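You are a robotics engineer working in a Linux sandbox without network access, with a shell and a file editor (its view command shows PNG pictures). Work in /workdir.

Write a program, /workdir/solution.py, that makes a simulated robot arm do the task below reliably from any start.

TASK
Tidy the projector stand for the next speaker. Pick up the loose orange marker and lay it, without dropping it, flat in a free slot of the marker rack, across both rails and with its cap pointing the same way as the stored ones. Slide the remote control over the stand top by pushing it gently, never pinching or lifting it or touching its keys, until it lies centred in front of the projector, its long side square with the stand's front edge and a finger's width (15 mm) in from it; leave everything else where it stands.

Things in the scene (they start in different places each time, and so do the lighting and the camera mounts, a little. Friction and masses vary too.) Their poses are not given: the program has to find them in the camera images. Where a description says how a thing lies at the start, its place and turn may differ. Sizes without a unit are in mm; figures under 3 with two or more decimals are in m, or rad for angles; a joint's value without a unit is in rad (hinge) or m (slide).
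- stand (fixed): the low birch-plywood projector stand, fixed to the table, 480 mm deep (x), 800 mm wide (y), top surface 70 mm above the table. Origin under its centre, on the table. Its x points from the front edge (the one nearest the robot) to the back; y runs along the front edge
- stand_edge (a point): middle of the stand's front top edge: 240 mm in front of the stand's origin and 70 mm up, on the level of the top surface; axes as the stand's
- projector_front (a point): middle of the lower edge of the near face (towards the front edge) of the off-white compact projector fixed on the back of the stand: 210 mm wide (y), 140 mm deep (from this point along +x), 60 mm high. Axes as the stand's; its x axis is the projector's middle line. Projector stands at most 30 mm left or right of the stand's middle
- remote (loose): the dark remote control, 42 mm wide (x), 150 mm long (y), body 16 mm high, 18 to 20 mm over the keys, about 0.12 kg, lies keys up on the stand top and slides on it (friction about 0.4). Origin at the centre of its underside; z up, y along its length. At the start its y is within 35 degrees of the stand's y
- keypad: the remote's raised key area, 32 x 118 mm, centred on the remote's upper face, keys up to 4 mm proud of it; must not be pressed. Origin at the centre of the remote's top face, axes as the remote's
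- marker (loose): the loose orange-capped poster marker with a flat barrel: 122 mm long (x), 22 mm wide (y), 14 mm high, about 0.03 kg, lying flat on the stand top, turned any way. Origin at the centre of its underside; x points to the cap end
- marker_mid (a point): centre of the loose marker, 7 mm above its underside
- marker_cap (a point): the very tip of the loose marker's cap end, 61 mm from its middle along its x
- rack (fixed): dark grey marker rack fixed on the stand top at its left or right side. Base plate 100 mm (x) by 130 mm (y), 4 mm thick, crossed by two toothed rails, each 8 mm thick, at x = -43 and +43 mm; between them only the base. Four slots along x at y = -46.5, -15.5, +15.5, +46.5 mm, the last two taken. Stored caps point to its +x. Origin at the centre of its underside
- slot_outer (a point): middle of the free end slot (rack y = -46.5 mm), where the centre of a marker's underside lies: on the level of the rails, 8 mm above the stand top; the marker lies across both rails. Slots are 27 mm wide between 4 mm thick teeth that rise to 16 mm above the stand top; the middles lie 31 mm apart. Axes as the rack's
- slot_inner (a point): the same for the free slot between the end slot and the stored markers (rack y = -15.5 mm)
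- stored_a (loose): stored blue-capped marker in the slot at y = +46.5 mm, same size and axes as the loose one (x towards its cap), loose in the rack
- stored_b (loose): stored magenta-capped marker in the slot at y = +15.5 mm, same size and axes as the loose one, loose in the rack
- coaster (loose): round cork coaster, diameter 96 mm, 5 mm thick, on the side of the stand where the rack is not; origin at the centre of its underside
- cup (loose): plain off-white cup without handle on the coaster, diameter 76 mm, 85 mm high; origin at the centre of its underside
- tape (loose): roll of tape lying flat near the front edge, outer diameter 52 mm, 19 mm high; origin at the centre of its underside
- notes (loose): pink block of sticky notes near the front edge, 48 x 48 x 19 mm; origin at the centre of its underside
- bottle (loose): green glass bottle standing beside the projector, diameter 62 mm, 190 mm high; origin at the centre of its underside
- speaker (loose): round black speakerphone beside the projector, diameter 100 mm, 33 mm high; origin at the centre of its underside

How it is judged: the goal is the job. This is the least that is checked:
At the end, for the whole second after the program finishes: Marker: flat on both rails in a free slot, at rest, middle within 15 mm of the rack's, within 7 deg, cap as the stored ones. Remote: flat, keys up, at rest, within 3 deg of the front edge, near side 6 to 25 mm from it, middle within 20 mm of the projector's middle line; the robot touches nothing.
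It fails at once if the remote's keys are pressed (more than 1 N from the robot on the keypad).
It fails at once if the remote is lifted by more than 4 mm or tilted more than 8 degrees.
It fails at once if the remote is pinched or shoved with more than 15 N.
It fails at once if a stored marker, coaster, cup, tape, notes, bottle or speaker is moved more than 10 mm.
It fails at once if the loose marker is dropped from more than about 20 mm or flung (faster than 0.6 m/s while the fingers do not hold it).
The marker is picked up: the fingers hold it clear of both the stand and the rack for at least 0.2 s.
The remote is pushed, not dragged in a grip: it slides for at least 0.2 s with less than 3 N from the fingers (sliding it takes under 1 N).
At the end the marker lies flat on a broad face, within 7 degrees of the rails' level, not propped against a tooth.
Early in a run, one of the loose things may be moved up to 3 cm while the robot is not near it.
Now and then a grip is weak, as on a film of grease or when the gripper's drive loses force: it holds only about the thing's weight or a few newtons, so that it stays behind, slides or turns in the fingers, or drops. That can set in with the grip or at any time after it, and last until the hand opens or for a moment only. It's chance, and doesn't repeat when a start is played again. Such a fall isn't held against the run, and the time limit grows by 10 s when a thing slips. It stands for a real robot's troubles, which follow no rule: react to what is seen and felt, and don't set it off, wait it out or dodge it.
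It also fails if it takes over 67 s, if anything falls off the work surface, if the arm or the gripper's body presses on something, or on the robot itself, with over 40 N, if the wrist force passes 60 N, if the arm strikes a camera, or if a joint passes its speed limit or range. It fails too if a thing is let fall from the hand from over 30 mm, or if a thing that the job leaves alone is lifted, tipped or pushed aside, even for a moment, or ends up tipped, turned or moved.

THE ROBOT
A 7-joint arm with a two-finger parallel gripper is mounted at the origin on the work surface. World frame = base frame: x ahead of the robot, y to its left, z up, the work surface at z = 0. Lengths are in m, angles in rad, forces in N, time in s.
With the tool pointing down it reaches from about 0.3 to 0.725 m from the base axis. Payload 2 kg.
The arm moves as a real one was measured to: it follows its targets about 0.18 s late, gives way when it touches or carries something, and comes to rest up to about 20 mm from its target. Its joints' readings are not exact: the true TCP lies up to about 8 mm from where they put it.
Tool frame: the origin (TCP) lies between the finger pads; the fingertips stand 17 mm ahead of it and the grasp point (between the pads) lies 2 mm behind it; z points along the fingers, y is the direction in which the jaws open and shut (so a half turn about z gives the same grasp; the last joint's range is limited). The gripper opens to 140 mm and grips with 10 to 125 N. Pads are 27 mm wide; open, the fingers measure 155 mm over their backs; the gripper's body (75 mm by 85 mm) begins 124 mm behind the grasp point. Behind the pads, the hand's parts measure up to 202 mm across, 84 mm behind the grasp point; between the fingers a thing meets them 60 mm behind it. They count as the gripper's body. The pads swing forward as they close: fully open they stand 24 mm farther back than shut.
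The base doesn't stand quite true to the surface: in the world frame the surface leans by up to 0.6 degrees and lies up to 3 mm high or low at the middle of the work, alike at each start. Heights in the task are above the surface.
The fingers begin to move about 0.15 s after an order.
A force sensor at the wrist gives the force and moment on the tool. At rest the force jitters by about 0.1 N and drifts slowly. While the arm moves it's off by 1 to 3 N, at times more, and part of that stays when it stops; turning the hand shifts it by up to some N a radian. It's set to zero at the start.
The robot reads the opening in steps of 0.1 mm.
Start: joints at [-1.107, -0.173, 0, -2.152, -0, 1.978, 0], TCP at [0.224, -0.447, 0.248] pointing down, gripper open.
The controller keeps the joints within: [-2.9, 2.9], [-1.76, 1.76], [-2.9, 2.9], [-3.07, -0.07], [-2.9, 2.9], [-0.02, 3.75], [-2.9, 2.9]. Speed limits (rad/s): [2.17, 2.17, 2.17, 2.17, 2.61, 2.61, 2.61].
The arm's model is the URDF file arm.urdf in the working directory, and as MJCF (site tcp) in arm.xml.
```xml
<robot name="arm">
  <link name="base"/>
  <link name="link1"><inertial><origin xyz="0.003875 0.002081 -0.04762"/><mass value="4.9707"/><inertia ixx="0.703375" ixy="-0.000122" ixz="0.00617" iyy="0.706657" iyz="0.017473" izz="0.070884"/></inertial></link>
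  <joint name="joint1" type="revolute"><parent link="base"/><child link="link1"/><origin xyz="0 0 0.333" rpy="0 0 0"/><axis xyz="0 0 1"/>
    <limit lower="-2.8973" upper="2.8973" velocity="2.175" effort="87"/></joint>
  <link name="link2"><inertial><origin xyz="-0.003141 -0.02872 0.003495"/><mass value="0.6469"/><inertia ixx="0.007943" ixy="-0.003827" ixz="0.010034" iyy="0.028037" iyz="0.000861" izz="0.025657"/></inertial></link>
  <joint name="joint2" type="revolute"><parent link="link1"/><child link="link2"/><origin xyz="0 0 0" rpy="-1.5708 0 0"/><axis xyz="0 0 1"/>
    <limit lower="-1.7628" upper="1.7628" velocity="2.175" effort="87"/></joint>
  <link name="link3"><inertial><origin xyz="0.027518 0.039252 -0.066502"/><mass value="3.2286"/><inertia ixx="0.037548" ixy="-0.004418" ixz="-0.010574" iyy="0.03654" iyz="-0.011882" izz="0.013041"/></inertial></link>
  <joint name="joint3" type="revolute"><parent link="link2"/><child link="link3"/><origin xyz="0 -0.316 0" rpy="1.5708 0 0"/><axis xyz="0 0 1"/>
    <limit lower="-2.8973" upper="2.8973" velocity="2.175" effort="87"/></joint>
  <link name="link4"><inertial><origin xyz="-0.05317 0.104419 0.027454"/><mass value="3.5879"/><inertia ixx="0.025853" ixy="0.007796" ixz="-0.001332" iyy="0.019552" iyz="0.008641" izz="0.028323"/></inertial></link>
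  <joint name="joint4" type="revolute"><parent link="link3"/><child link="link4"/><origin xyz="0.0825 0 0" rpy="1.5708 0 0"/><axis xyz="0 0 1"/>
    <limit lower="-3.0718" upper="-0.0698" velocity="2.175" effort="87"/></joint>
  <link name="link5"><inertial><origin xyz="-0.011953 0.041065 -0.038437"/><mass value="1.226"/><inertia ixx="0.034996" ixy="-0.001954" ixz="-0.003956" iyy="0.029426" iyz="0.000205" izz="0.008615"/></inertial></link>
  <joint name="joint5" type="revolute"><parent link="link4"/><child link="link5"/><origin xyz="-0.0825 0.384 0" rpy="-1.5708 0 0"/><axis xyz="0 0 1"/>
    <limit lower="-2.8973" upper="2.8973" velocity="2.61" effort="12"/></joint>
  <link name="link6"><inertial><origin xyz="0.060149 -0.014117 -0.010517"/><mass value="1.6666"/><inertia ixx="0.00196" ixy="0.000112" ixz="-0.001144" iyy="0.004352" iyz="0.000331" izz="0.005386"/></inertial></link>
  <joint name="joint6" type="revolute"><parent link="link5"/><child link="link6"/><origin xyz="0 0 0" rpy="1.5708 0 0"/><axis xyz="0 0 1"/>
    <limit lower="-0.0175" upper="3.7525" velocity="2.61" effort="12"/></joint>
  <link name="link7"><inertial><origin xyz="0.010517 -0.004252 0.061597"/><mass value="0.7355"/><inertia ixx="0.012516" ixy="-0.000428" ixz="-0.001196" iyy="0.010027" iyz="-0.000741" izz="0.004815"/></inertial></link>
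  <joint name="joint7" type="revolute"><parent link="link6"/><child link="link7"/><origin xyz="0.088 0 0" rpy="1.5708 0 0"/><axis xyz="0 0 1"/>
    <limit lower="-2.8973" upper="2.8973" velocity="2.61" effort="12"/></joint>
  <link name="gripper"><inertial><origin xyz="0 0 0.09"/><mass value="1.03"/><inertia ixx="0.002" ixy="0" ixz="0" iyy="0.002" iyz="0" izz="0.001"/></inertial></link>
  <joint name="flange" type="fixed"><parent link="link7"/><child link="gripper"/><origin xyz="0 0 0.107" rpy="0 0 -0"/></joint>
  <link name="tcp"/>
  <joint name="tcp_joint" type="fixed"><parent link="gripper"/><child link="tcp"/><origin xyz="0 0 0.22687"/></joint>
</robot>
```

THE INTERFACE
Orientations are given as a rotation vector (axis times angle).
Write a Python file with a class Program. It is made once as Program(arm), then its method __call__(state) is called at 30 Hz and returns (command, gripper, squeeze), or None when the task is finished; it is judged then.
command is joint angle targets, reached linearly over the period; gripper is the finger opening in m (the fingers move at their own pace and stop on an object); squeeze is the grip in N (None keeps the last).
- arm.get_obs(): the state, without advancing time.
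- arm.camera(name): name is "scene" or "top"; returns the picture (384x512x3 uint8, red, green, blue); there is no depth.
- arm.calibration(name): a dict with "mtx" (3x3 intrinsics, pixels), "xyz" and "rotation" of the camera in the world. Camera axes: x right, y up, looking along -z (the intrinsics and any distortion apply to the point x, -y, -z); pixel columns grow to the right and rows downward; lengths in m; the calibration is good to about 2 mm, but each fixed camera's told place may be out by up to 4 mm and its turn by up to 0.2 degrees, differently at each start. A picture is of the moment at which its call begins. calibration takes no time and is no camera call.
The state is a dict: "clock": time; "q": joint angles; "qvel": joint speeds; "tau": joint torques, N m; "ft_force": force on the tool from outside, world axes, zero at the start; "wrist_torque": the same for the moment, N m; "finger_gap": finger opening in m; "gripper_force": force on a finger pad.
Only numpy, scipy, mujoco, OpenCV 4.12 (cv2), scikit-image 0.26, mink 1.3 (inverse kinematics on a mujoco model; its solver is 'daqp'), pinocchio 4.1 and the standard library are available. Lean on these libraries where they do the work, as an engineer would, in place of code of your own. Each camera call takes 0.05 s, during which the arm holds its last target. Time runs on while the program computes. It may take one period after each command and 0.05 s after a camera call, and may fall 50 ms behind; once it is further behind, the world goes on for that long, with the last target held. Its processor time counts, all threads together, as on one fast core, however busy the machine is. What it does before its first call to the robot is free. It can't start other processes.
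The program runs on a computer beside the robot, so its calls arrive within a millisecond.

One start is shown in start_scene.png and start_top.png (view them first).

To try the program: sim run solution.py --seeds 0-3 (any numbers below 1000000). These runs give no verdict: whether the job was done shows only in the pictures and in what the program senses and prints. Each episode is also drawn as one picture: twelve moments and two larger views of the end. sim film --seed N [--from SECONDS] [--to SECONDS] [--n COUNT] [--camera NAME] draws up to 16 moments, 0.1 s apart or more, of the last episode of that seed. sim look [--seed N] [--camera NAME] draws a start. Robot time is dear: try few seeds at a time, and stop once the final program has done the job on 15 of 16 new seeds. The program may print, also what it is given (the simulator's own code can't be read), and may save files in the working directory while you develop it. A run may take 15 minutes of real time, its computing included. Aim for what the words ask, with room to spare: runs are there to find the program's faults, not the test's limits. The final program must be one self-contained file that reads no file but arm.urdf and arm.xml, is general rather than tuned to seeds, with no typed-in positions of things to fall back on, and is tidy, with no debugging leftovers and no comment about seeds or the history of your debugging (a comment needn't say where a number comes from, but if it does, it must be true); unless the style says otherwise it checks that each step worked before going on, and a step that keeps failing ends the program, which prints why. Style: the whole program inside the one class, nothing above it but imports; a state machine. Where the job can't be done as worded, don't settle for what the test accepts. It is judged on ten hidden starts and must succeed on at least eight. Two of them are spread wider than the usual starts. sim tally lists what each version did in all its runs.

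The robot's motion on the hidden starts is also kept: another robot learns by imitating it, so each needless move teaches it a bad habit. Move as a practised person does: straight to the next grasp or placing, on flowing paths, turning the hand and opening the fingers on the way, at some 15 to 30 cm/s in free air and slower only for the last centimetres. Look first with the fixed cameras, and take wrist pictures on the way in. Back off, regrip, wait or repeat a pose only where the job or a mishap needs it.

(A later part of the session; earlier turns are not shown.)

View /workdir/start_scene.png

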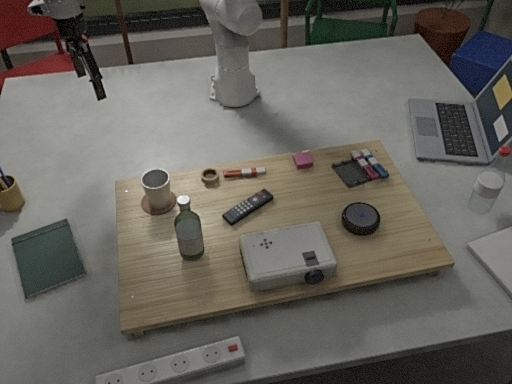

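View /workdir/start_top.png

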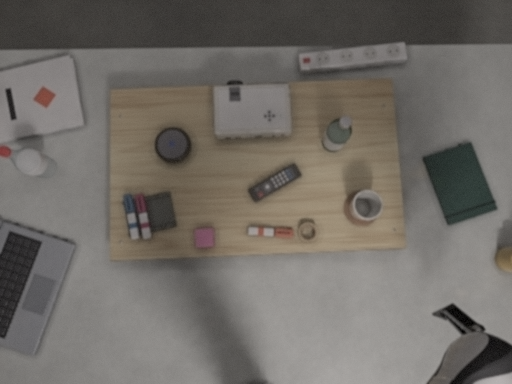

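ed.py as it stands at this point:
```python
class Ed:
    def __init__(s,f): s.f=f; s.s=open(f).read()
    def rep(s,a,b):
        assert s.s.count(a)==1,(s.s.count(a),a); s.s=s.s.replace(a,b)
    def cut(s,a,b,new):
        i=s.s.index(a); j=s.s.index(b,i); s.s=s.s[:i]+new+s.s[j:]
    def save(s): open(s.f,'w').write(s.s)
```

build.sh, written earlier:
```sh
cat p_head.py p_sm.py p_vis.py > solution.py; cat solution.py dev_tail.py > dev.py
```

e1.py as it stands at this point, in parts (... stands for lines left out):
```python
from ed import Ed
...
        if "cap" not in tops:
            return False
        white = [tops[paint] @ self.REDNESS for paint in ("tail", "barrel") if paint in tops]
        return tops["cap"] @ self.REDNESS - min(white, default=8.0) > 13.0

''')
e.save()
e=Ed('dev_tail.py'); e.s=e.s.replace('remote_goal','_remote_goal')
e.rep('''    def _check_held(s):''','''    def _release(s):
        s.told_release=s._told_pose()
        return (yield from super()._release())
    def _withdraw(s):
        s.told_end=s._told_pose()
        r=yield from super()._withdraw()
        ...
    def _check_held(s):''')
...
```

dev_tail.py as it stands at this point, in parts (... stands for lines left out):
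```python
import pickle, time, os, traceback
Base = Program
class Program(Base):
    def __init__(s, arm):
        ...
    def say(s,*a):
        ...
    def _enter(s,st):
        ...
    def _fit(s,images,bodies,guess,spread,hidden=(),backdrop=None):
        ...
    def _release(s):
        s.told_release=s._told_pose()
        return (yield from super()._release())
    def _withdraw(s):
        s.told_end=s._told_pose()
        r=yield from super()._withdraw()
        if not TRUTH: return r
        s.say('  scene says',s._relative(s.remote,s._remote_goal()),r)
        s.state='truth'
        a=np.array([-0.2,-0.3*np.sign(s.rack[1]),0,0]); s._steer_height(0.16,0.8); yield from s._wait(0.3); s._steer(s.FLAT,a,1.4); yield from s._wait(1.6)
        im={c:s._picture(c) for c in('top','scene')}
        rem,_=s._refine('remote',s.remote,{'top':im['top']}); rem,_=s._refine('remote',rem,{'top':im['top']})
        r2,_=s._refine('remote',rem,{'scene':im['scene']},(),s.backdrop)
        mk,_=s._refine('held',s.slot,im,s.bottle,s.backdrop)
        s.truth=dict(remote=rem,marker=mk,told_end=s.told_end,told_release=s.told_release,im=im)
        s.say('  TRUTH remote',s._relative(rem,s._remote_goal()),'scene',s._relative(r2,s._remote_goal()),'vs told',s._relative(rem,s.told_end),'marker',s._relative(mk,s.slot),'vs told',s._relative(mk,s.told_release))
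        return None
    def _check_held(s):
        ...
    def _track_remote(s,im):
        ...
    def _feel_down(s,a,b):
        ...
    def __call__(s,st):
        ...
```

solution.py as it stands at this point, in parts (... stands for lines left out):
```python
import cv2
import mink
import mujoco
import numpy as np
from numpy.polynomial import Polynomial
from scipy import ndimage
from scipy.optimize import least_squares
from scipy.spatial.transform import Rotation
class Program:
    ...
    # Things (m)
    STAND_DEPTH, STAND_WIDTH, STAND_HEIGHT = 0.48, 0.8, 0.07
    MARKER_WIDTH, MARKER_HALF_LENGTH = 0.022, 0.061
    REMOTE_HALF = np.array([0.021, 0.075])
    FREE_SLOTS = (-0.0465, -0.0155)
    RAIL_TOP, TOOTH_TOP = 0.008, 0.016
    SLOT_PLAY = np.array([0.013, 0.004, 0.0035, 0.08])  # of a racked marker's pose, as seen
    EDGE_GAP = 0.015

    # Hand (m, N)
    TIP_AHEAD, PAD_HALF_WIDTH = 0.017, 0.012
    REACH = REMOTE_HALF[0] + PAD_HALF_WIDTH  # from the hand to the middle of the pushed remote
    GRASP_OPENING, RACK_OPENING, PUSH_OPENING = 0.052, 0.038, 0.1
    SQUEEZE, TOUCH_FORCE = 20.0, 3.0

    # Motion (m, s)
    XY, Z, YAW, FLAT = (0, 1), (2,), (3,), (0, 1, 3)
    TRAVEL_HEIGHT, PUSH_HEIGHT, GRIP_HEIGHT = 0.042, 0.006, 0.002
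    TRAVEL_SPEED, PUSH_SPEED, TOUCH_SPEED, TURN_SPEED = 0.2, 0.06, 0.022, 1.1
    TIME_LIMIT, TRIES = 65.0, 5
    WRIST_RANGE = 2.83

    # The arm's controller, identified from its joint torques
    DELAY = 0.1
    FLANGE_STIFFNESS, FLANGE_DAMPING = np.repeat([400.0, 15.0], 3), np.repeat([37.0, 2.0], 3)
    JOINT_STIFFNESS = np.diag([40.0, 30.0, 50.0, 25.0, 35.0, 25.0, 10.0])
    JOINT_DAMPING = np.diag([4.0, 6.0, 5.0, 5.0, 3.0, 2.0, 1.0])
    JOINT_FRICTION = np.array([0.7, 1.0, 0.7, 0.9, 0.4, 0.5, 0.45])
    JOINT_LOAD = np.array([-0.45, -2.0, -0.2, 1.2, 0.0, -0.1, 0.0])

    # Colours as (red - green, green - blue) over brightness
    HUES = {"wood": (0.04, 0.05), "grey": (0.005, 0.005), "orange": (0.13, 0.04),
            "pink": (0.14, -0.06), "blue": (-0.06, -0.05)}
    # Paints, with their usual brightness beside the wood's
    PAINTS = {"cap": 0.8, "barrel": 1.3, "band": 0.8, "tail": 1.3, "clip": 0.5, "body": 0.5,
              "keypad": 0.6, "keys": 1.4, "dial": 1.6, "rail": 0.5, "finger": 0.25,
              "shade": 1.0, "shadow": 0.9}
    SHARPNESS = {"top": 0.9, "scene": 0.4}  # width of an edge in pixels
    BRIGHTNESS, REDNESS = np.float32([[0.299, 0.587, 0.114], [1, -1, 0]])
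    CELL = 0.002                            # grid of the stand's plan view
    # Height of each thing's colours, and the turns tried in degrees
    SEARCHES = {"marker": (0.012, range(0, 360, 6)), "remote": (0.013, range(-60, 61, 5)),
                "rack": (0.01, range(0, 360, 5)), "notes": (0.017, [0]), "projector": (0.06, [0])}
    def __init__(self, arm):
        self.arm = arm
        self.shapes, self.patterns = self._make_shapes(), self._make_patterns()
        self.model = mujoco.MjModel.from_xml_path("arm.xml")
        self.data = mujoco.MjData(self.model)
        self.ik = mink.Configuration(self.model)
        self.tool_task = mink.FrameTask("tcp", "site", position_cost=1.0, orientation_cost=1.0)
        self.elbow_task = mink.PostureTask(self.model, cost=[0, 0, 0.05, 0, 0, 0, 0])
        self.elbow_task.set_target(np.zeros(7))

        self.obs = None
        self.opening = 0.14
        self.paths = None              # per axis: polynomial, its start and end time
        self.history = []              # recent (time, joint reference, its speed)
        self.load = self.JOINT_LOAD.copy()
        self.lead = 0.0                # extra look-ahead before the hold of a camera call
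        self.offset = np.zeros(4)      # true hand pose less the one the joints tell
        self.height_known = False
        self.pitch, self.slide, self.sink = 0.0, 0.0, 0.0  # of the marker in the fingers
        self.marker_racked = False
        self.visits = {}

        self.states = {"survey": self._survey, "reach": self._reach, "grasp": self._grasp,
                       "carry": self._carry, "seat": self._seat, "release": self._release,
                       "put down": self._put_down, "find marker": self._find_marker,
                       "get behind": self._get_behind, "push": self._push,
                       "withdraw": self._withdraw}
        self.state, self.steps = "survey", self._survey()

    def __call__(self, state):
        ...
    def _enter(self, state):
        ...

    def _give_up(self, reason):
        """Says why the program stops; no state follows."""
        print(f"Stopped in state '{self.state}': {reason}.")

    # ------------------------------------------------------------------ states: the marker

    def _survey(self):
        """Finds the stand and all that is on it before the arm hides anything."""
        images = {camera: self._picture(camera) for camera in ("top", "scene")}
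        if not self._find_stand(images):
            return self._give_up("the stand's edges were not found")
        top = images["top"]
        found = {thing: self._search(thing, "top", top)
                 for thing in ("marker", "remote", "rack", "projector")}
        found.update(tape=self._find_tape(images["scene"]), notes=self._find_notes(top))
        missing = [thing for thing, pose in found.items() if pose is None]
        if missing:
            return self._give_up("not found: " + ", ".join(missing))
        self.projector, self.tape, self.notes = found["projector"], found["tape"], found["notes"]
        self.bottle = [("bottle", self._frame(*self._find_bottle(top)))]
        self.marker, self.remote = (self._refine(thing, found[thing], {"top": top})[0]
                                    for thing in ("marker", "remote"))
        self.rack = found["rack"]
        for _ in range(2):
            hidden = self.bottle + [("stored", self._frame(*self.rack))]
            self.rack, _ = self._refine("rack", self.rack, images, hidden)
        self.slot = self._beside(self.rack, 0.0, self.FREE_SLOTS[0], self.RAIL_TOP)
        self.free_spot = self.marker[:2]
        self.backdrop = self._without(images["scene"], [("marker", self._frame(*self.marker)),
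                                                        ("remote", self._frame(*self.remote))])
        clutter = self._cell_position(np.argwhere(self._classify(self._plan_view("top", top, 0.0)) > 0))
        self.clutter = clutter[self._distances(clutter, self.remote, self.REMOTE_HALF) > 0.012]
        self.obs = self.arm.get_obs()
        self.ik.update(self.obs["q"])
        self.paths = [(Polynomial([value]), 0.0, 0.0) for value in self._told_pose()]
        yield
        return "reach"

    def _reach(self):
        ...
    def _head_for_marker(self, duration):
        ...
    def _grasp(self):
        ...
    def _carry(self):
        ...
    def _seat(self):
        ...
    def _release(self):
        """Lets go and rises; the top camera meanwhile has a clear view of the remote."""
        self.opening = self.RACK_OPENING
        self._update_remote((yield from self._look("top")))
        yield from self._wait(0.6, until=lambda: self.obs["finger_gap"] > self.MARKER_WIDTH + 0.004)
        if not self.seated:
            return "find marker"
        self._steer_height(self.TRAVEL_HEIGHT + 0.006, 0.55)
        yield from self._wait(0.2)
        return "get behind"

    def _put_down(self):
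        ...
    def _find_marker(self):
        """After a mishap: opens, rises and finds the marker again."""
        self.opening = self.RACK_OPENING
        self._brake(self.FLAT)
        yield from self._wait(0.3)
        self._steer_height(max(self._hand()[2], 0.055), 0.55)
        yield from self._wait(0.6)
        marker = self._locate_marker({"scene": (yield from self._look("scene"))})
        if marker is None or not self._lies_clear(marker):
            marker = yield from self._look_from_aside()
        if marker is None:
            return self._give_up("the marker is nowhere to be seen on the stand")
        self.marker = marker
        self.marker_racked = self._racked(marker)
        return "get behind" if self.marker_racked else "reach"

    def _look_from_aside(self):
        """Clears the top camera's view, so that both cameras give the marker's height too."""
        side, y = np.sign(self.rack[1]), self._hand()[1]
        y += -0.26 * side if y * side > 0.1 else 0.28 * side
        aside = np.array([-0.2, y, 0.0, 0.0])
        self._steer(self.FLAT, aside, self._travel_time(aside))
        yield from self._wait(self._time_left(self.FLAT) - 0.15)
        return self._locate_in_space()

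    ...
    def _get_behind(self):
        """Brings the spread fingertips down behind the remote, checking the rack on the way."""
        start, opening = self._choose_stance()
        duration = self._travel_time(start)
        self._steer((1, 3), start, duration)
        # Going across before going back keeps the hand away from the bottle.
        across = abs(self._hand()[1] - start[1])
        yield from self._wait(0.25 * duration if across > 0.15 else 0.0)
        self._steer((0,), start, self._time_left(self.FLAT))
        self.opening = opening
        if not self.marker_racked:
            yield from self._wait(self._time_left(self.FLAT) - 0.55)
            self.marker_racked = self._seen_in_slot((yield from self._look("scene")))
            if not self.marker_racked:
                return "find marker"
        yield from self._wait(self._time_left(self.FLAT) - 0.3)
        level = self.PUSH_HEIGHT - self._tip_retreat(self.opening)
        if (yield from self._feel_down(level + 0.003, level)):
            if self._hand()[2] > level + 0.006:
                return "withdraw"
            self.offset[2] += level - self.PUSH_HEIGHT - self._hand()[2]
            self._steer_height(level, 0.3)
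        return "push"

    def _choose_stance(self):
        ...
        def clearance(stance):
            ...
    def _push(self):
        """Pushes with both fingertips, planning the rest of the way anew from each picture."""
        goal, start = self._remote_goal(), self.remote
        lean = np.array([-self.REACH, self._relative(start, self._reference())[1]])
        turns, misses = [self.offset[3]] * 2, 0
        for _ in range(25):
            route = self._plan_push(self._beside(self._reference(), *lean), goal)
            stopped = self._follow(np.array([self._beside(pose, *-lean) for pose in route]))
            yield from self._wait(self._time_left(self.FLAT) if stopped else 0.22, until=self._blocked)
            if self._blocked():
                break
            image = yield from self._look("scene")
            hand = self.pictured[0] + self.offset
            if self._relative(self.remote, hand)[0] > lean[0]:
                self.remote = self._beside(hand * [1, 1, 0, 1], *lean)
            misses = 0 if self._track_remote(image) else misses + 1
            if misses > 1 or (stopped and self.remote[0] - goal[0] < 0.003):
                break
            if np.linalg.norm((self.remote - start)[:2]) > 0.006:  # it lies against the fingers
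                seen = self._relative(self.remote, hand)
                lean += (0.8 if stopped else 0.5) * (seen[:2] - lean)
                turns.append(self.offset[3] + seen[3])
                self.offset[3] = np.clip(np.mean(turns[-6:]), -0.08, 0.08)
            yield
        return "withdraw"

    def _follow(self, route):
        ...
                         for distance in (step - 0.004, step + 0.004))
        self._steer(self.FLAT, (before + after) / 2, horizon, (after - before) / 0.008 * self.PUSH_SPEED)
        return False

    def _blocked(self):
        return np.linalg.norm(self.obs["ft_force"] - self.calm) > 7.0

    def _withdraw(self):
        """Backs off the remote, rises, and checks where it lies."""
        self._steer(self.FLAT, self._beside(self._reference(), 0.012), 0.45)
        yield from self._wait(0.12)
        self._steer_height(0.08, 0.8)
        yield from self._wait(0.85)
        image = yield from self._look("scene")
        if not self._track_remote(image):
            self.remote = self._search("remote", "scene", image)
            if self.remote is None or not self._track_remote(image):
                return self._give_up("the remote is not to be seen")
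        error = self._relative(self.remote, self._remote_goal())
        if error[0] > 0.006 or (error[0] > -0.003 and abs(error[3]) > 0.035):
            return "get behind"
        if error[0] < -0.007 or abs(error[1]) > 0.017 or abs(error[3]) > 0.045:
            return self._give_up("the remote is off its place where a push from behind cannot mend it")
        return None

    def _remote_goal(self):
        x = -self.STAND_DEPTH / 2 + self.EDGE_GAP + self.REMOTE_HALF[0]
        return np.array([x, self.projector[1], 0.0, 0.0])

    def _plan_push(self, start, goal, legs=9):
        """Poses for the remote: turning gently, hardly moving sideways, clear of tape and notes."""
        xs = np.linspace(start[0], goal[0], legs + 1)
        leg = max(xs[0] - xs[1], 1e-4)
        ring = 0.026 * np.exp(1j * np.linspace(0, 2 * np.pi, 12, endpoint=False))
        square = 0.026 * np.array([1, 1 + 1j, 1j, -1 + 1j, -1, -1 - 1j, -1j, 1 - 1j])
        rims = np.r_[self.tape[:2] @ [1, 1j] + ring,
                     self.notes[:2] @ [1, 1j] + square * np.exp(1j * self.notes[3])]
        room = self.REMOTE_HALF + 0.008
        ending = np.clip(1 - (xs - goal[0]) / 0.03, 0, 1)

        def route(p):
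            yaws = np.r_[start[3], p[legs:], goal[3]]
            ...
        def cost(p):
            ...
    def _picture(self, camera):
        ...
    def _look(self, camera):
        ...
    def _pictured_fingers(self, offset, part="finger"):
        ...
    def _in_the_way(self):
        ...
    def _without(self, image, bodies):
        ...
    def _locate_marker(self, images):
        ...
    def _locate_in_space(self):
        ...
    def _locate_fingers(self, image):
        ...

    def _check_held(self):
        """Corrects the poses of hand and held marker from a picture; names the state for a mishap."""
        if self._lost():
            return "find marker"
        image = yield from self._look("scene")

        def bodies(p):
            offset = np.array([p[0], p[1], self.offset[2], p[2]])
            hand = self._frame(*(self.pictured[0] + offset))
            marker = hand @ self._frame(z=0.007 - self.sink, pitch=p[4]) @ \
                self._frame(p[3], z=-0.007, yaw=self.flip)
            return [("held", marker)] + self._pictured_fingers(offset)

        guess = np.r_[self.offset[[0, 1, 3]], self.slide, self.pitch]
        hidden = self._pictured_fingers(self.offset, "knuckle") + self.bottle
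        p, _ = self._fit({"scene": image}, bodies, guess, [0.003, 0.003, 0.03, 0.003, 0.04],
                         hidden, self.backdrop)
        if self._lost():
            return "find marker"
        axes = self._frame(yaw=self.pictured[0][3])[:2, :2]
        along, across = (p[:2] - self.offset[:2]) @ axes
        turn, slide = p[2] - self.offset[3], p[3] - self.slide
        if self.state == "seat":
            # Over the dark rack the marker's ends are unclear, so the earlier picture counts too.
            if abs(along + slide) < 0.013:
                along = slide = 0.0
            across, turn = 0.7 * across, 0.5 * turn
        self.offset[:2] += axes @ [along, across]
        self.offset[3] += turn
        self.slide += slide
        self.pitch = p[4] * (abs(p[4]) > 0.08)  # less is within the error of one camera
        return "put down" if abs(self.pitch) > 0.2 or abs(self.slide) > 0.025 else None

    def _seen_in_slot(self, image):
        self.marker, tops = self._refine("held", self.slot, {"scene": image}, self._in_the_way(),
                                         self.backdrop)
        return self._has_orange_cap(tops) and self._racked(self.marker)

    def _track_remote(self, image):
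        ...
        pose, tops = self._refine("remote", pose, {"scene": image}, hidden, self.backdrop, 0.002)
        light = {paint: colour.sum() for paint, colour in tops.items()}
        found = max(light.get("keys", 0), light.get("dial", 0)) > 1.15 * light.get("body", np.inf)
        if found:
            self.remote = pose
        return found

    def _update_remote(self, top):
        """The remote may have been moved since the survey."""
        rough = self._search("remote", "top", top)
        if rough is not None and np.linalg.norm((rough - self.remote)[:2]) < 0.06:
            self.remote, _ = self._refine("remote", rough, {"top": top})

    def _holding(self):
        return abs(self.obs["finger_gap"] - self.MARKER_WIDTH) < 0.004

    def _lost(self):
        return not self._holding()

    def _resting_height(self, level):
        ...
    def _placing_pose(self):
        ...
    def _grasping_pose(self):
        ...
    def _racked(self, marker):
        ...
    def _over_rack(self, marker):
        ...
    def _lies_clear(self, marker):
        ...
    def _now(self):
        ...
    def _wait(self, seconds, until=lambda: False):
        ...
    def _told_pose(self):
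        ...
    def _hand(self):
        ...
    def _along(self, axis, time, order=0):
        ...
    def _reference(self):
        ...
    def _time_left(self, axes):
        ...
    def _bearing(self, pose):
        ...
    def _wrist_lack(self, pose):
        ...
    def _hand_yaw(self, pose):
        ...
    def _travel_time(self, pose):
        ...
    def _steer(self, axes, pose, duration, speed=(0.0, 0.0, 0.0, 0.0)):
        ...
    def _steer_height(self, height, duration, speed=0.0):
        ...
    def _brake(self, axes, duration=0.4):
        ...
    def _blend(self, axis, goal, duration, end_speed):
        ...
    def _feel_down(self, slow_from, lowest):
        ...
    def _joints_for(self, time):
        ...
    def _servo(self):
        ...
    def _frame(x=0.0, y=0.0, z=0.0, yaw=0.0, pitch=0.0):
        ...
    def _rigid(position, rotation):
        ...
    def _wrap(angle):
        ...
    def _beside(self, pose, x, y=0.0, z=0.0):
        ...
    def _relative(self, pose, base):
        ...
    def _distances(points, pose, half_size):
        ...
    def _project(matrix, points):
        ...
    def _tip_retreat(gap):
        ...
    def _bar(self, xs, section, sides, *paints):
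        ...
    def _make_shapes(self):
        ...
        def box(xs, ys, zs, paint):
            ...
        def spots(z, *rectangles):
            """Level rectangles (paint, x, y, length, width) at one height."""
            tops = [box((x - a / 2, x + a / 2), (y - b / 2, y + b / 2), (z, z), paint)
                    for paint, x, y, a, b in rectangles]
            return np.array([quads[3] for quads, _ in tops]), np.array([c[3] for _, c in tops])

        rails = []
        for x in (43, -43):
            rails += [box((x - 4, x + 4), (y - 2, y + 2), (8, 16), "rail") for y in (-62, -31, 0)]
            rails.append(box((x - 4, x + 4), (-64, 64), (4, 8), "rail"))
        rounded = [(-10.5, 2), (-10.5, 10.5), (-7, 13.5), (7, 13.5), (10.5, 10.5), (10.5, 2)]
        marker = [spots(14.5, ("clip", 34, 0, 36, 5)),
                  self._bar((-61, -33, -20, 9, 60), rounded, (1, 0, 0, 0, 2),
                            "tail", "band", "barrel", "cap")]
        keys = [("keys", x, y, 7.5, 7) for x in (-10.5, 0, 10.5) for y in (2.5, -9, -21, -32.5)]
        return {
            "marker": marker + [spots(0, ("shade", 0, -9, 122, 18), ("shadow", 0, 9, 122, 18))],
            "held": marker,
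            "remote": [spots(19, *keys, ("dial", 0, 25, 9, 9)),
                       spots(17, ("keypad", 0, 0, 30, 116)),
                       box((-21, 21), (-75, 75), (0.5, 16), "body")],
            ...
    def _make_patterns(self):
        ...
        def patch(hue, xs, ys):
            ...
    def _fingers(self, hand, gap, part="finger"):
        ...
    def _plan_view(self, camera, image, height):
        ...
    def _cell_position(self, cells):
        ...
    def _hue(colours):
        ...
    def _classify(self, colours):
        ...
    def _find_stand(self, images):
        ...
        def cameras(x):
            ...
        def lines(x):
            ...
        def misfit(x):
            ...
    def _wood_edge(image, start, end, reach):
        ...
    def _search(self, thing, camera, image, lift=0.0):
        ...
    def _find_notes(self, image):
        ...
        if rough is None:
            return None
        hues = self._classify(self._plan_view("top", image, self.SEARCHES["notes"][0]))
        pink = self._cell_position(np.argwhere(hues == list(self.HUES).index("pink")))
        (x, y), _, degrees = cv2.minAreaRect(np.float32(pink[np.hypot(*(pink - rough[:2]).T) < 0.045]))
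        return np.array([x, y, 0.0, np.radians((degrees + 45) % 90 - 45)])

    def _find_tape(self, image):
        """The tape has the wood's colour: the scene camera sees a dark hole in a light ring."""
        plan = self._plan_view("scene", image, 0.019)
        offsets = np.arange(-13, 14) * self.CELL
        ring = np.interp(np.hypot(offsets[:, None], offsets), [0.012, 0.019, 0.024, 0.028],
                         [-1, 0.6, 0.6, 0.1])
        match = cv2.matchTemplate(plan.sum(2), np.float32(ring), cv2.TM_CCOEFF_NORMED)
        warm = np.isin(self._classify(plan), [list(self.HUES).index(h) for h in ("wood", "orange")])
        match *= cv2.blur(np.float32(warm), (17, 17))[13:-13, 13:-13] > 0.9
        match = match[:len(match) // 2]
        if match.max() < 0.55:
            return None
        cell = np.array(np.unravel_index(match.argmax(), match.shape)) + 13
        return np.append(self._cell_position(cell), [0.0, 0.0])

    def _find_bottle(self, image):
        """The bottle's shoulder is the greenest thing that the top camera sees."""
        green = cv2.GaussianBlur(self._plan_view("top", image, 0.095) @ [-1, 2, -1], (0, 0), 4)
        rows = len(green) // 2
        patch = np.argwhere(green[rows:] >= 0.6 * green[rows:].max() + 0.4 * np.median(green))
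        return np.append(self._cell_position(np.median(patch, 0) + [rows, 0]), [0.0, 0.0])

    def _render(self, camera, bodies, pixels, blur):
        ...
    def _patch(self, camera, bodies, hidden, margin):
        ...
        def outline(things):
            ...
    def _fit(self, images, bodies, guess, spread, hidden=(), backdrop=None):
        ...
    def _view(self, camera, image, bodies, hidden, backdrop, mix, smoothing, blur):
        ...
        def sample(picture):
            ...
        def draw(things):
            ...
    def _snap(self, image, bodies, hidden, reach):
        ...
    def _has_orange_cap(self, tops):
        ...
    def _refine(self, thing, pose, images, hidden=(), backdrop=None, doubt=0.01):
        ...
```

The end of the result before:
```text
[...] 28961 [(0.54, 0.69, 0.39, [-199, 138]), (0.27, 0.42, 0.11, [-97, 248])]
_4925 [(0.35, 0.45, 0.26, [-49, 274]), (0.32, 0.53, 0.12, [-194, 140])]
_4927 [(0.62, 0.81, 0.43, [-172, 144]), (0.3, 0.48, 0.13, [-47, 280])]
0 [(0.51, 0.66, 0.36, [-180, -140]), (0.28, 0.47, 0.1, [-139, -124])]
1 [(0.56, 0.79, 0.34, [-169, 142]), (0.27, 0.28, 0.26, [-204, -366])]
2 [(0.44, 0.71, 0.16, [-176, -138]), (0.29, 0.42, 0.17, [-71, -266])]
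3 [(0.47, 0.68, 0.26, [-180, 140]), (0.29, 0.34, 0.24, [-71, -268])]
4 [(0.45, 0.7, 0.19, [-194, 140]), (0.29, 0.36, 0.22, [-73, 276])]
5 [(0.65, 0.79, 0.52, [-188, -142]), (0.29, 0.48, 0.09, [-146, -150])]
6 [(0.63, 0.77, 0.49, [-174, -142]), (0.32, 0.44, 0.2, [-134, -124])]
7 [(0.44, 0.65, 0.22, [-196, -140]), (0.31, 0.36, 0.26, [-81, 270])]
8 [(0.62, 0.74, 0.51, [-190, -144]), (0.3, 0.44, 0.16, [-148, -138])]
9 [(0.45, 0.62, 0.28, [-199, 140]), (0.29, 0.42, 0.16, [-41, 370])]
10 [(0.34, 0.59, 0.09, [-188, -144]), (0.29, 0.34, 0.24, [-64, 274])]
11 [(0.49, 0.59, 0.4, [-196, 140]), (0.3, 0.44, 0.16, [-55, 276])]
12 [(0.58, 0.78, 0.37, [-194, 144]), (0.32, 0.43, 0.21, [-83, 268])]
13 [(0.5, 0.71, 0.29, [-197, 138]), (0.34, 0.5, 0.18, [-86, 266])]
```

```bash
cd /workdir && cat > tp4.py <<'E'
import glob,pickle; exec(open('solution.py').read())
S=pickle.load(open('surv.pkl','rb')); self=Program(None)
offsets = np.arange(-13, 14) * self.CELL; R=np.hypot(offsets[:, None], offsets)
ring=np.float32(np.interp(R,[0.012, 0.019, 0.024, 0.028],[-1, 0.6, 0.6, 0.1]))
for mode in range(4):
  out=[]
  for n,c,im in S:
    self.cameras=c; P={k:self._plan_view(k,im[k],.019)[:120] for k in im}
    cl=self._classify(cv2.GaussianBlur(P['top'],(0,0),1)); 
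    wood=cv2.blur(np.float32(cl==0),(21,21))[13:-13,13:-13]
    a,b=[cv2.matchTemplate(P[k].sum(2),ring,cv2.TM_CCOEFF_NORMED) for k in('scene','top')]
    u,v=[cv2.matchTemplate(np.log(P[k].sum(2)+30),ring,cv2.TM_CCOEFF)/np.sum((ring-ring.mean())**2) for k in('scene','top')]
    m=[a,(a+b)/2,a*np.maximum(u,0),a*np.maximum(u,0)+2*b*np.maximum(v,0)][mode]*(wood>.85); r=[]
    for j in range(2):
        i=np.unravel_index(m.argmax(), m.shape); r.append((round(float(m.max()),2),round(float(wood[i]),2),np.int32(self._cell_position(np.array(i)+13)*1e3).tolist())); cv2.circle(m,(int(i[1]),int(i[0])),10,0,-1)
    out.append((round(r[0][0]/r[1][0],2),n,r))
  print(mode,'min score',min(o[2][0][0] for o in out),'min wood',min(o[2][0][1] for o in out),'bad',[o for o in out if not(130<abs(o[2][0][2][1])<150)]); print(*sorted(out)[:4],sep='\n')
E
python tp4.py
```

```text
0 min score 0.62 min wood 1.0 bad []
(1.01, '9', [(0.68, 1.0, [-201, 140]), (0.67, 0.98, [-101, -42])])
(1.02, '_4925', [(0.62, 1.0, [-197, 144]), (0.61, 0.85, [-109, 0])])
(1.13, '0', [(0.7, 1.0, [-180, -140]), (0.62, 0.88, [-167, 12])])
(1.13, '24913', [(0.68, 1.0, [-188, 144]), (0.6, 1.0, [-206, 374])])
1 min score 0.5 min wood 1.0 bad []
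(1.25, '_4925', [(0.5, 1.0, [-196, 142]), (0.4, 0.88, [-49, 276])])
(1.28, '7', [(0.59, 1.0, [-196, -140]), (0.46, 1.0, [-121, 244])])
(1.31, '11', [(0.63, 1.0, [-196, 142]), (0.48, 1.0, [-107, 244])])
(1.35, '14527', [(0.62, 1.0, [-178, -142]), (0.46, 1.0, [-137, -128])])
2 min score 0.23 min wood 1.0 bad []
(1.37, '24913', [(0.26, 1.0, [-188, 144]), (0.19, 0.87, [-130, -154])])
(1.56, '11', [(0.25, 1.0, [-197, 140]), (0.16, 0.92, [-53, 276])])
(1.56, '_4925', [(0.28, 1.0, [-197, 144]), (0.18, 0.94, [-64, -336])])
(1.87, '0', [(0.28, 1.0, [-180, -140]), (0.15, 0.88, [-167, 12])])
3 min score 0.33 min wood 1.0 bad []
(1.77, '24913', [(0.39, 1.0, [-184, 146]), (0.22, 0.85, [-73, -260])])
(1.96, '11', [(0.45, 1.0, [-196, 142]), (0.23, 1.0, [-109, 244])])
(2.0, '_4925', [(0.36, 1.0, [-196, 144]), (0.18, 0.94, [-64, -336])])
(2.09, '7', [(0.46, 1.0, [-196, -140]), (0.22, 1.0, [-121, 244])])
```

```bash
cd /workdir && cat > e2.py <<'E'
from ed import Ed
e=Ed('p_vis.py')
e.cut('    def _find_tape','    def _find_bottle','''    def _find_tape(self, images):
        """The tape has the wood's colour, but shows as a dark hole in a light ring."""
        offsets = np.arange(-13, 14) * self.CELL
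        ring = np.float32(np.interp(np.hypot(offsets[:, None], offsets),
                                    [0.012, 0.019, 0.024, 0.028], [-1, 0.6, 0.6, 0.1]))
        front_half = round(self.STAND_DEPTH / 2 / self.CELL)
        plans = {camera: self._plan_view(camera, image, 0.019)[:front_half]
                 for camera, image in images.items()}
        score = 0.0
        for camera, weight in (("scene", 1.0), ("top", 2.0)):
            light = np.log(plans[camera].sum(2) + 30)
            likeness = cv2.matchTemplate(light, ring, cv2.TM_CCOEFF_NORMED)
            contrast = cv2.matchTemplate(light, ring, cv2.TM_CCOEFF) / (ring.var() * ring.size)
            score = score + weight * likeness * np.maximum(contrast, 0)
        wood = self._classify(cv2.GaussianBlur(plans["top"], (0, 0), 1)) == 0
        score *= cv2.blur(np.float32(wood), (21, 21))[13:-13, 13:-13] > 0.93
        if score.max() < 0.15:
            return None
        cell = np.array(np.unravel_index(score.argmax(), score.shape)) + 13
        return np.append(self._cell_position(cell), [0.0, 0.0])

''')
e.rep('''            "remote": [spots(19, *keys, ("dial", 0, 25, 9, 9)),
                       spots(17, ("keypad", 0, 0, 30, 116)),
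                       box((-21, 21), (-75, 75), (0.5, 16), "body")],''','''            # Light bleeds over the dark body's rim, so it looks smaller than it is.
            "remote": [spots(19, *keys, ("dial", 0, 25, 9, 9), ("low keys", 0, -48, 28, 16),
                             ("top keys", -8, 48, 8, 8), ("top keys", 8, 48, 8, 8)),
                       spots(18.5, ("ring", 0, 25, 22, 22)),
                       spots(17, ("keypad", 0, 0, 30, 116)),
                       box((-19.5, 19.5), (-73, 73), (2.5, 14.5), "body")],''')
e.save()
e=Ed('p_head.py')
e.rep('''    PAINTS = {"cap": 0.8, "barrel": 1.3, "band": 0.8, "tail": 1.3, "clip": 0.5, "body": 0.5,
              "keypad": 0.6, "keys": 1.4, "dial": 1.6, "rail": 0.5, "finger": 0.25,
              "shade": 1.0, "shadow": 0.9}''','''    PAINTS = {"cap": 0.8, "barrel": 1.3, "band": 0.8, "tail": 1.3, "clip": 0.5, "body": 0.5,
              "keypad": 0.6, "keys": 1.4, "low keys": 0.7, "top keys": 0.8, "dial": 1.6,
              "ring": 0.8, "rail": 0.5, "finger": 0.25, "shade": 1.0, "shadow": 0.9}''')
e.rep("    XY, Z, YAW, FLAT = (0, 1), (2,), (3,), (0, 1, 3)\n","    FLAT = (0, 1, 3)  # the axes x, y and yaw\n")
e.rep("    SQUEEZE, TOUCH_FORCE = 20.0, 3.0\n","    SQUEEZE, TOUCH_FORCE = 20.0, 3.0\n    YAW_OFFSET = -0.022  # of the fingers from the yaw that the joints tell, as the cameras measured it\n")
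e.rep("self.offset = np.zeros(4)      # true hand pose less the one the joints tell","self.offset = np.array([0.0, 0.0, 0.0, self.YAW_OFFSET])  # true hand pose less the told one")
e.save()
e=Ed('p_sm.py') if '_survey(self)' in open('p_sm.py').read() else Ed('p_head.py')
e.rep('self._find_tape(images["scene"])','self._find_tape(images)')
e.save()
e=Ed('p_sm.py')
e.rep('''        """Lets go and rises; the top camera meanwhile has a clear view of the remote."""''','''        """Lets go and rises; the cameras meanwhile have a clear view of the remote."""''')
e.rep('''        self._update_remote((yield from self._look("top")))
''','''        top = yield from self._look("top")
        self._update_push_way({"top": top, "scene": self._picture("scene")})
''')
e.cut('    def _update_remote','    def _holding','''    def _update_push_way(self, images):
        """The remote, or the tape or notes beside its goal, may have been moved since the survey."""
        top = images["top"]

        def latest(old, new, least):
            moved = new is not None and least <= np.linalg.norm((new - old)[:2]) < 0.045
            return new if moved else old

        rough = self._search("remote", "top", top)
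        if rough is not None and np.linalg.norm((rough - self.remote)[:2]) < 0.06:
            self.remote, _ = self._refine("remote", rough, {"top": top})
        self.tape = latest(self.tape, self._find_tape(images), 0.01)
        self.notes = latest(self.notes, self._find_notes(top), 0.012)

''')
e.cut('''        def bodies(p):
            offset = np.array([p[0]''','    def _seen_in_slot','''        def bodies(p):
            offset = np.r_[p[:2], self.offset[2:]]
            hand = self._frame(*(self.pictured[0] + offset))
            marker = hand @ self._frame(z=0.007 - self.sink, pitch=p[3]) \\
                @ self._frame(p[2], z=-0.007, yaw=self.flip)
            return [("held", marker)] + self._pictured_fingers(offset)

        hidden = self._pictured_fingers(self.offset, "knuckle") + self.bottle
        p, _ = self._fit({"scene": image}, bodies, np.r_[self.offset[:2], self.slide, self.pitch],
                         [0.003, 0.003, 0.0015, 0.04], hidden, self.backdrop)
        if self._lost():
            return "find marker"
        axes = self._frame(yaw=self.pictured[0][3])[:2, :2]
        along, across = (p[:2] - self.offset[:2]) @ axes
        slide = p[2] - self.slide
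        if self.state == "seat":
            # Over the dark rack the marker's ends are unclear, so the earlier picture counts too.
            if abs(along + slide) < 0.013:
                along = slide = 0.0
            across *= 0.7
        self.offset[:2] += axes @ [along, across]
        self.slide += slide
        self.pitch = p[3] * (abs(p[3]) > 0.08)  # less is within the error of one camera
        return "put down" if abs(self.pitch) > 0.2 or abs(self.slide) > 0.025 else None

''')
e.rep("        turns, misses = [self.offset[3]] * 2, 0\n","        misses = 0\n")
e.cut('''                seen = self._relative(self.remote, hand)
''','''            yield
        return "withdraw"''','''                ahead, aside = (0.8 if stopped else 0.5) * (self._relative(self.remote, hand)[:2] - lean)
                self.offset[:2] += self._beside(hand, ahead)[:2] - hand[:2]
                lean[1] += aside
''')
e.rep('''            marker = yield from self._look_from_aside()
''','''            yield from self._stand_aside()
            marker = self._locate_in_space()
''')
e.rep('''    def _look_from_aside(self):
        """Clears the top camera's view, so that both cameras give the marker's height too."""''','''    def _stand_aside(self):
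        """Clears the top camera's view of the place under the hand."""''')
e.rep('''        yield from self._wait(self._time_left(self.FLAT) - 0.15)
        return self._locate_in_space()
''','''        yield from self._wait(self._time_left(self.FLAT) - 0.15)
''')
e.cut('    def _withdraw','    def _remote_goal','''    def _withdraw(self):
        """Backs off the remote, rises, and checks where it lies."""
        pushing = self._hand()
        self._steer(self.FLAT, self._beside(self._reference(), 0.012), 0.45)
        yield from self._wait(0.12)
        self._steer_height(0.08, 0.8)
        yield from self._wait(0.85)
        seen = self._track_remote((yield from self._look("scene")))
        if seen and self._remote_placed():
            return None
        if seen and self._relative(self.remote, self._remote_goal())[0] > 0.01:
            return "get behind"
        # Before another push, the top camera settles the doubt.
        yield from self._stand_aside()
        top = self._picture("top")
        rough = self._search("remote", "top", top)
        if rough is None:
            return self._give_up("the remote is not to be seen")
        self.remote, _ = self._refine("remote", rough, {"top": top})
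        if self._remote_placed():
            return None
        if self._relative(self.remote, self._remote_goal())[0] < -0.005:
            return self._give_up("the remote is too near the edge for a push from behind to mend it")
        self.offset[3] += np.clip(self._relative(self.remote, pushing)[3], -0.04, 0.04)
        return "get behind"

    def _remote_placed(self):
        return np.all(np.abs(self._relative(self.remote, self._remote_goal())) < self.REMOTE_PLAY)

''')
e.save()
e=Ed('p_head.py')
e.rep("    EDGE_GAP = 0.015\n","    REMOTE_PLAY = np.array([0.006, 0.014, 0.001, 0.038])\n    EDGE_GAP = 0.015\n")
e.save()
E
python e2.py && sh build.sh && cat > tpl.py <<'E'
exec(open('solution.py').read()); np.set_printoptions(suppress=True,precision=0,linewidth=200)
p=Program(None)
for tx in (-.172,-.2):
 p.tape=np.array([tx,.138,0,0]); p.notes=np.array([tx,-.136,0,0.2])
 for x0,y0,gy in((-.03,.055,-.03),(-.03,.085,-.03),(-.055,.085,-.03),(-.03,.085,.03),(-.055,.11,0),(-.055,.11,-.03)):
  r=[]
  for yaw in(-.6,0,.6):
    s=np.array([x0,y0,0,yaw]); g=np.array([-.204,gy,0,0]); R=p._plan_push(s,g)
    cl=min(min(p._distances(p.tape[None,:2],q,p.REMOTE_HALF)[0]-.026,min(p._distances(np.array([p._beside(p.notes,a,b)[:2] for a in(-.024,0,.024) for b in(-.024,.024)]),q,p.REMOTE_HALF))) for q in R)
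    slip=np.arctan2(-np.diff(R[:,1]),-np.diff(R[:,0]))-(R[1:,3]+R[:-1,3])/2
    r.append(np.array([(R[-1,1]-gy)*1e3,cl*1e3,np.abs(R[:,3]).max()*57,np.abs(slip).max()*57,np.abs(np.diff(R[:,3])/np.diff(R[:,0])).max()]))
  print(tx,x0,y0,gy,*r)
E
python tpl.py
```

```text
Traceback (most recent call last):
  File "/workdir/e2.py", line 42, in <module>
    e.rep("self.offset = np.zeros(4)      # true hand pose less the one the joints tell","self.offset = np.array([0.0, 0.0, 0.0, self.YAW_OFFSET])  # true hand pose less the told one")
    ~~~~~^^^^^^^^^^^^^^^^^^^^^^^^^^^^^^^^^^^^^^^^^^^^^^^^^^^^^^^^^^^^^^^^^^^^^^^^^^^^^^^^^^^^^^^^^^^^^^^^^^^^^^^^^^^^^^^^^^^^^^^^^^^^^^^^^^^^^^^^^^^^^^^^^^^^^^^^^^^^^^^^^^^^^^^^^^^^^^^
  File "/workdir/ed.py", line 4, in rep
    assert s.s.count(a)==1,(s.s.count(a),a); s.s=s.s.replace(a,b)
           ^^^^^^^^^^^^^^^
AssertionError: (0, 'self.offset = np.zeros(4)      # true hand pose less the one the joints tell')
python3.13: can't open file '/workdir/tpl.py': [Errno 2] No such file or directory
```

```bash
cd /workdir && python - <<'E'
s=open('e2.py').read()
s="from ed import Ed\n"+s[s.index("e=Ed('p_head.py')"):]
s=s.replace('''e.rep("self.offset = np.zeros(4) ''','''e.save(); e=Ed('p_sm.py'); e.rep("self.offset = np.zeros(4) ''')
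s=s.replace('''        if self._relative(self.remote, self._remote_goal())[0] < -0.005:
            return self._give_up("the remote is too near the edge for a push from behind to mend it")
''','''        to_go, aside = self._relative(self.remote, self._remote_goal())[:2]
        if to_go < -0.005 or abs(aside) > self.REMOTE_PLAY[1] + 0.5 * max(to_go, 0):
            return self._give_up("the remote is off its place where a push from behind cannot mend it")
''')
exec(s)
E
sh build.sh && cat > tpl.py <<'E'
exec(open('solution.py').read()); np.set_printoptions(suppress=True,precision=0,linewidth=200)
p=Program(None)
for tx in (-.172,-.2):
 p.tape=np.array([tx,.138,0,0]); p.notes=np.array([tx,-.136,0,0.2])
 for x0,y0,gy in((-.03,.055,-.03),(-.03,.085,-.03),(-.055,.085,-.03),(-.03,.085,.03),(-.055,.11,0),(-.055,.11,-.03)):
  r=[]
  for yaw in(-.6,0,.6):
    s=np.array([x0,y0,0,yaw]); g=np.array([-.204,gy,0,0]); R=p._plan_push(s,g)
    cl=min(min(p._distances(p.tape[None,:2],q,p.REMOTE_HALF)[0]-.026,min(p._distances(np.array([p._beside(p.notes,a,b)[:2] for a in(-.024,0,.024) for b in(-.024,.024)]),q,p.REMOTE_HALF))) for q in R)
    slip=np.arctan2(-np.diff(R[:,1]),-np.diff(R[:,0]))-(R[1:,3]+R[:-1,3])/2
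    r.append(np.array([(R[-1,1]-gy)*1e3,cl*1e3,np.abs(R[:,3]).max()*57,np.abs(slip).max()*57,np.abs(np.diff(R[:,3])/np.diff(R[:,0])).max()]))
  print(tx,x0,y0,gy,*r)
E
python tpl.py; python - <<'E'
import pickle,numpy as np
exec(open('/workdir/solution.py').read())
p=Program(None)
for n,c,im in pickle.load(open('surv.pkl','rb')):
    p.cameras=c; print(n,*[np.round(x[[0,1,3]]*[1e3,1e3,57]).astype(int) for x in (p._search('remote','top',im['top']),p._search('projector','top',im['top']),p._find_tape(im),p._find_bottle(im['top']))])
E
```

```text
-0.172 -0.03 0.055 -0.03 [ 2. 11. 36. 11. 21.] [ 2. 10. 31.  6. 11.] [ 2. 10. 34.  5.  6.]
-0.172 -0.03 0.085 -0.03 [ 1.  6. 35. 18. 28.] [ 1. 11. 40.  8. 14.] [ 1. 10. 39.  5.  9.]
-0.172 -0.055 0.085 -0.03 [ 2.  5. 37. 20. 48.] [ 1.  8. 37. 18. 19.] [ 1. 11. 36. 10. 13.]
-0.172 -0.03 0.085 0.03 [-1.  6. 34. 16. 28.] [-1.  7. 20. 11. 12.] [-1.  8. 34.  2.  4.]
-0.172 -0.055 0.11 0 [ 0. -2. 40. 20. 72.] [ 0.  3. 39. 20. 38.] [ 0.  7. 34. 19. 13.]
-0.172 -0.055 0.11 -0.03 [ 2.  1. 39. 20. 77.] [ 2.  3. 39. 20. 38.] [ 2.  7. 39. 20. 16.]
-0.2 -0.03 0.055 -0.03 [ 5.  8. 35. 10. 21.] [ 5.  8. 31.  6. 11.] [ 5.  8. 34.  5.  6.]
-0.2 -0.03 0.085 -0.03 [ 5.  8. 40. 12. 26.] [ 5.  8. 38.  8. 14.] [ 5.  8. 37.  6.  9.]
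-0.2 -0.055 0.085 -0.03 [ 4.  7. 40. 16. 30.] [ 4.  7. 39. 12. 17.] [ 5.  8. 40.  8. 11.]
-0.2 -0.03 0.085 0.03 [-1.  6. 34. 11. 20.] [-1.  8. 22.  5.  9.] [-1.  8. 34.  0.  4.]
-0.2 -0.055 0.11 0 [-2.  8. 37. 19. 35.] [-0. 14. 37. 18. 20.] [-1. 20. 37. 10. 12.]
-0.2 -0.055 0.11 -0.03 [ 4.  7. 40. 19. 39.] [ 2.  5. 40. 17. 20.] [ 4.  7. 39. 12. 14.]
_5491 [-38  32  20] [86 -4  0] [-170  142    0] [  78 -198    0]
_7698 [-40 -28  30] [82 -6  0] [-188 -142    0] [ 61 202   0]
_9553 [-49 -30  -2] [93  6  0] [-174 -142    0] [  72 -228    0]
11515 [-28 -20 -15] [88 -8  0] [-192 -146    0] [ 70 224   0]
14523 [-32 -46 -15] [ 86 -24   0] [-186 -140    0] [ 58 220   0]
14527 [-32 -12  -5] [90 20  0] [-178 -142    0] [  56 -192    0]
14526 [-28 -28 -35] [88 28  0] [-196  142    0] [ 60 214   0]
14525 [-34   2  12] [88 28  0] [-182 -138    0] [  56 -201    0]
24918 [-42 -36 -25] [ 80 -18   0] [-178 -144    0] [  70 -196    0]
24913 [-28  38 -10] [88  4  0] [-184  146    0] [ 60 192   0]
28908 [-32  24  17] [88  2  0] [-194  140    0] [ 60 214   0]
28961 [-27  57 -23] [90 16  0] [-202  138    0] [ 66 200   0]
_4925 [-33  41 -21] [ 84 -28   0] [-196  144    0] [  66 -218    0]
_4927 [-29  40  12] [ 82 -12   0] [-172  144    0] [ 68 225   0]
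0 [-44  17  23] [90 24  0] [-180 -142    0] [  62 -208    0]
1 [-38  32  20] [86 -4  0] [-170  142    0] [  78 -198    0]
2 [-38 -34 -30] [91 13  0] [-176 -138    0] [  68 -198    0]
3 [-28 -46 -10] [86 -4  0] [-182  140    0] [  68 -202    0]
4 [-44  56  -9] [92 -8  0] [-194  140    0] [  70 -222    0]
5 [-40 -28  30] [82 -6  0] [-188 -142    0] [ 60 202   0]
6 [-49 -30  -2] [93  6  0] [-174 -142    0] [  72 -228    0]
7 [-48   6  25] [84 20  0] [-196 -140    0] [  74 -210    0]
8 [-28 -20 -15] [88 -8  0] [-192 -146    0] [ 70 224   0]
9 [-42 -37   6] [88 24  0] [-200  140    0] [  70 -196    0]
10 [-36 -16 -25] [ 88 -22   0] [-188 -146    0] [  72 -216    0]
11 [-40 -56  35] [86 24  0] [-196  142    0] [ 60 226   0]
12 [-34  28   2] [ 84 -16   0] [-194  144    0] [  64 -218    0]
13 [-32  28  30] [82 26  0] [-200  140    0] [  68 -198    0]
```

```bash
cd /workdir && python - <<'E'
from ed import Ed
e=Ed('dev_tail.py')
e.rep("    def _withdraw(s):","""    def _update_push_way(s,im):
        a=[s.remote,s.tape,s.notes]; super()._update_push_way(im); d=[s._relative(n,o) for n,o in zip([s.remote,s.tape,s.notes],a)]
        if max(np.hypot(*x[:2]) for x in d)>.003: s.say('    MOVED',*d)
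    def _head_for_marker(s,d):
        if s._now()>1: s.say('    retarget',s.marker)
        super()._head_for_marker(d)
    def _withdraw(s):""")
e.save()
E
sh build.sh; cat > r.sh <<'E'
sim run ${2:-dev.py} --seeds $1 | grep -v "drawn\|printed\|survey ->\|-> grasp\|-> seat\|-> release\|gap 0.02\|truth ->"
E
sh r.sh 28-31
```

```text
seed 28: ran (19.88 s, 0.32 s of it while the program computed)
  peaks (forces smoothed over 0.04 s; joint_speed as a share of its limit): {'wrist_N': 7.5, 'joint_speed': 0.68}
    0.30   mk [-170.4, 8.2, 0.0, -72.0] rack [-114.7, -284.2, 0.0, 8.2] rem [-28.4, 37.3, 0.0, 13.2] proj [82.0, -12.0, 0.0, 0.0] notes [-187.2, -142.2, 0.0, 10.3] tape [-172.0, 144.0, 0.0, 0.0]
    4.30     feel True z 1.9 
    4.60 grasp -> carry [-6.3, 4.8, -4.1, -1.3]
    5.22     held [-17.7, 341.3, 32.2, -79.5] off [-10.3, 4.1, -4.1, -1.3] slide -0.3 pitch 0.0
    6.63     held [2.6, 33.2, 33.8, -7.0] off [-5.5, 7.8, -4.1, -1.3] slide -1.0 pitch -0.0
    7.22     held [-0.4, 0.2, 19.5, -0.1] off [-5.5, 8.0, -4.1, -1.3] slide -1.0 pitch -0.0
    8.12     feel True z 9.4 rails 10.0
    8.52 release -> get behind 
    11.37     feel False z -1.0 
    11.37 get behind -> push 
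    11.37   MARKER [1.4, -0.8, 0.0, -1.4]
    15.35 push -> withdraw [-9.6, 6.7, -4.1, -1.3]
    16.43   scene says [0.7, 0.6, 0.0, 0.4] None
    18.43   TRUTH remote [0.5, 0.3, 0.0, -0.9] scene [3.3, 0.9, 0.0, -0.1] vs told [-42.2, 7.0, 0.3, -2.2] marker [0.9, 0.1, 0.0, -1.6] vs told [-4.4, 9.1, -5.5, -2.8]
    log pid 13935
seed 29: ran (19.31 s, 0.23 s of it while the program computed)
  peaks (forces smoothed over 0.04 s; joint_speed as a share of its limit): {'wrist_N': 6.97, 'joint_speed': 0.42}
    0.30   mk [-180.4, 0.8, 0.0, 1.6] rack [-125.8, -289.3, 0.0, 3.5] rem [-33.6, 40.2, 0.0, -21.6] proj [84.0, -28.0, 0.0, 0.0] notes [-197.0, -139.0, 0.0, 0.0] tape [-196.0, 144.0, 0.0, 0.0]
    4.10     feel True z 3.3 
    4.40 grasp -> carry [2.3, 0.5, -5.6, -1.3]
    5.02     held [-38.0, 338.7, 32.2, -1.8] off [-1.0, 2.3, -5.6, -1.3] slide 1.3 pitch -0.0
    6.33     held [-1.5, 36.8, 33.7, -0.1] off [0.4, 5.7, -5.6, -1.3] slide 2.4 pitch -0.0
    6.92     held [-0.3, -1.4, 19.6, -0.0] off [0.5, 4.5, -5.6, -1.3] slide 2.4 pitch 0.0
    7.82     feel True z 9.8 rails 10.0
    8.22 release -> get behind 
    10.97     feel False z -1.0 
    10.97 get behind -> push 
    10.97   MARKER [0.2, -0.3, 0.0, -1.3]
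    14.87 push -> withdraw [-5.2, 4.4, -5.6, -1.3]
    15.95   scene says [0.7, 1.0, 0.0, 0.3] None
    17.95   TRUTH remote [-0.1, 1.3, 0.0, -0.4] scene [1.1, 1.3, 0.0, -0.2] vs told [-38.2, 6.5, -1.2, -1.8] marker [0.4, 0.2, 0.0, -1.6] vs told [4.0, 5.2, -7.4, -2.9]
    log pid 13937
seed 30: ran (18.87 s, 0.23 s of it while the program computed)
  peaks (forces smoothed over 0.04 s; joint_speed as a share of its limit): {'wrist_N': 7.91, 'joint_speed': 0.67}
    0.28   mk [-172.4, -8.6, 0.0, 87.8] rack [-101.7, 285.8, 0.0, 4.0] rem [-25.5, -29.1, 0.0, 20.4] proj [89.1, 21.7, 0.0, 0.0] notes [-190.0, -143.0, 0.0, 0.0] tape [-192.0, 140.0, 0.0, 0.0]
    3.98     feel True z 3.9 
    4.28 grasp -> carry [-3.0, 1.1, -6.1, -1.3]
    4.89     held [-97.6, -238.8, 32.2, 83.1] off [-9.3, 2.9, -6.1, -1.3] slide -0.8 pitch 0.0
    6.21     held [-9.1, -27.0, 33.7, 8.6] off [-8.7, 0.1, -6.1, -1.3] slide -0.3 pitch 0.0
    6.79     held [0.2, 0.3, 19.6, 0.1] off [-8.7, 0.2, -6.1, -1.3] slide -0.3 pitch -0.0
    7.62     feel True z 10.9 rails 10.0
    8.03 release -> get behind 
    10.28     feel False z -1.0 
    10.28 get behind -> push 
    10.28   MARKER [1.4, 1.3, 0.0, -2.4]
    14.36 push -> withdraw [-7.1, -0.1, -6.1, -1.3]
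    15.44   scene says [-0.2, -1.4, 0.0, -0.8] None
    17.48   TRUTH remote [-1.1, -1.4, 0.0, -1.1] scene [0.2, -1.5, 0.0, -0.1] vs told [-41.0, 1.0, -1.6, -2.3] marker [0.6, 1.6, 0.0, -2.1] vs told [-8.3, 2.2, -9.1, -3.5]
    log pid 13938
seed 31: ran (19.72 s, 0.45 s of it while the program computed)
  peaks (forces smoothed over 0.04 s; joint_speed as a share of its limit): {'wrist_N': 7.74, 'joint_speed': 0.42}
    0.39   mk [-178.9, 10.0, 0.0, 81.3] rack [-110.0, -289.7, 0.0, 13.2] rem [-25.7, 34.9, 0.0, -9.8] proj [90.0, -28.0, 0.0, 0.0] notes [-197.2, -139.5, 0.0, 8.1] tape [-182.0, 144.0, 0.0, 0.0]
    4.26     feel True z 1.8 
    4.56 grasp -> carry [-0.4, 3.1, -4.1, -1.3]
    5.17     held [-0.7, 353.6, 32.2, 67.6] off [-1.5, 5.3, -4.1, -1.3] slide -1.3 pitch -0.0
    6.56     held [-0.1, 31.4, 33.6, 6.1] off [-1.1, 5.3, -4.1, -1.3] slide -1.6 pitch -0.0
    7.14     held [0.2, -0.1, 19.7, 0.0] off [-1.0, 5.1, -4.1, -1.3] slide -1.6 pitch 0.0
    8.01     feel True z 10.3 rails 10.0
    8.43 release -> get behind 
    11.18     feel False z -0.9 
    11.18 get behind -> push 
    11.18   MARKER [2.6, 0.3, 0.0, -1.3]
    15.19 push -> withdraw [-6.0, 4.0, -4.1, -1.3]
    16.27   scene says [-0.3, 1.1, 0.0, -0.0] None
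    18.27   TRUTH remote [0.9, 1.4, 0.0, -1.3] scene [0.3, 0.5, 0.0, -0.5] vs told [-38.1, 6.4, 0.4, -2.7] marker [2.4, 0.6, 0.0, -1.4] vs told [1.0, 5.9, -6.4, -2.7]
    log pid 13940
4 run
```

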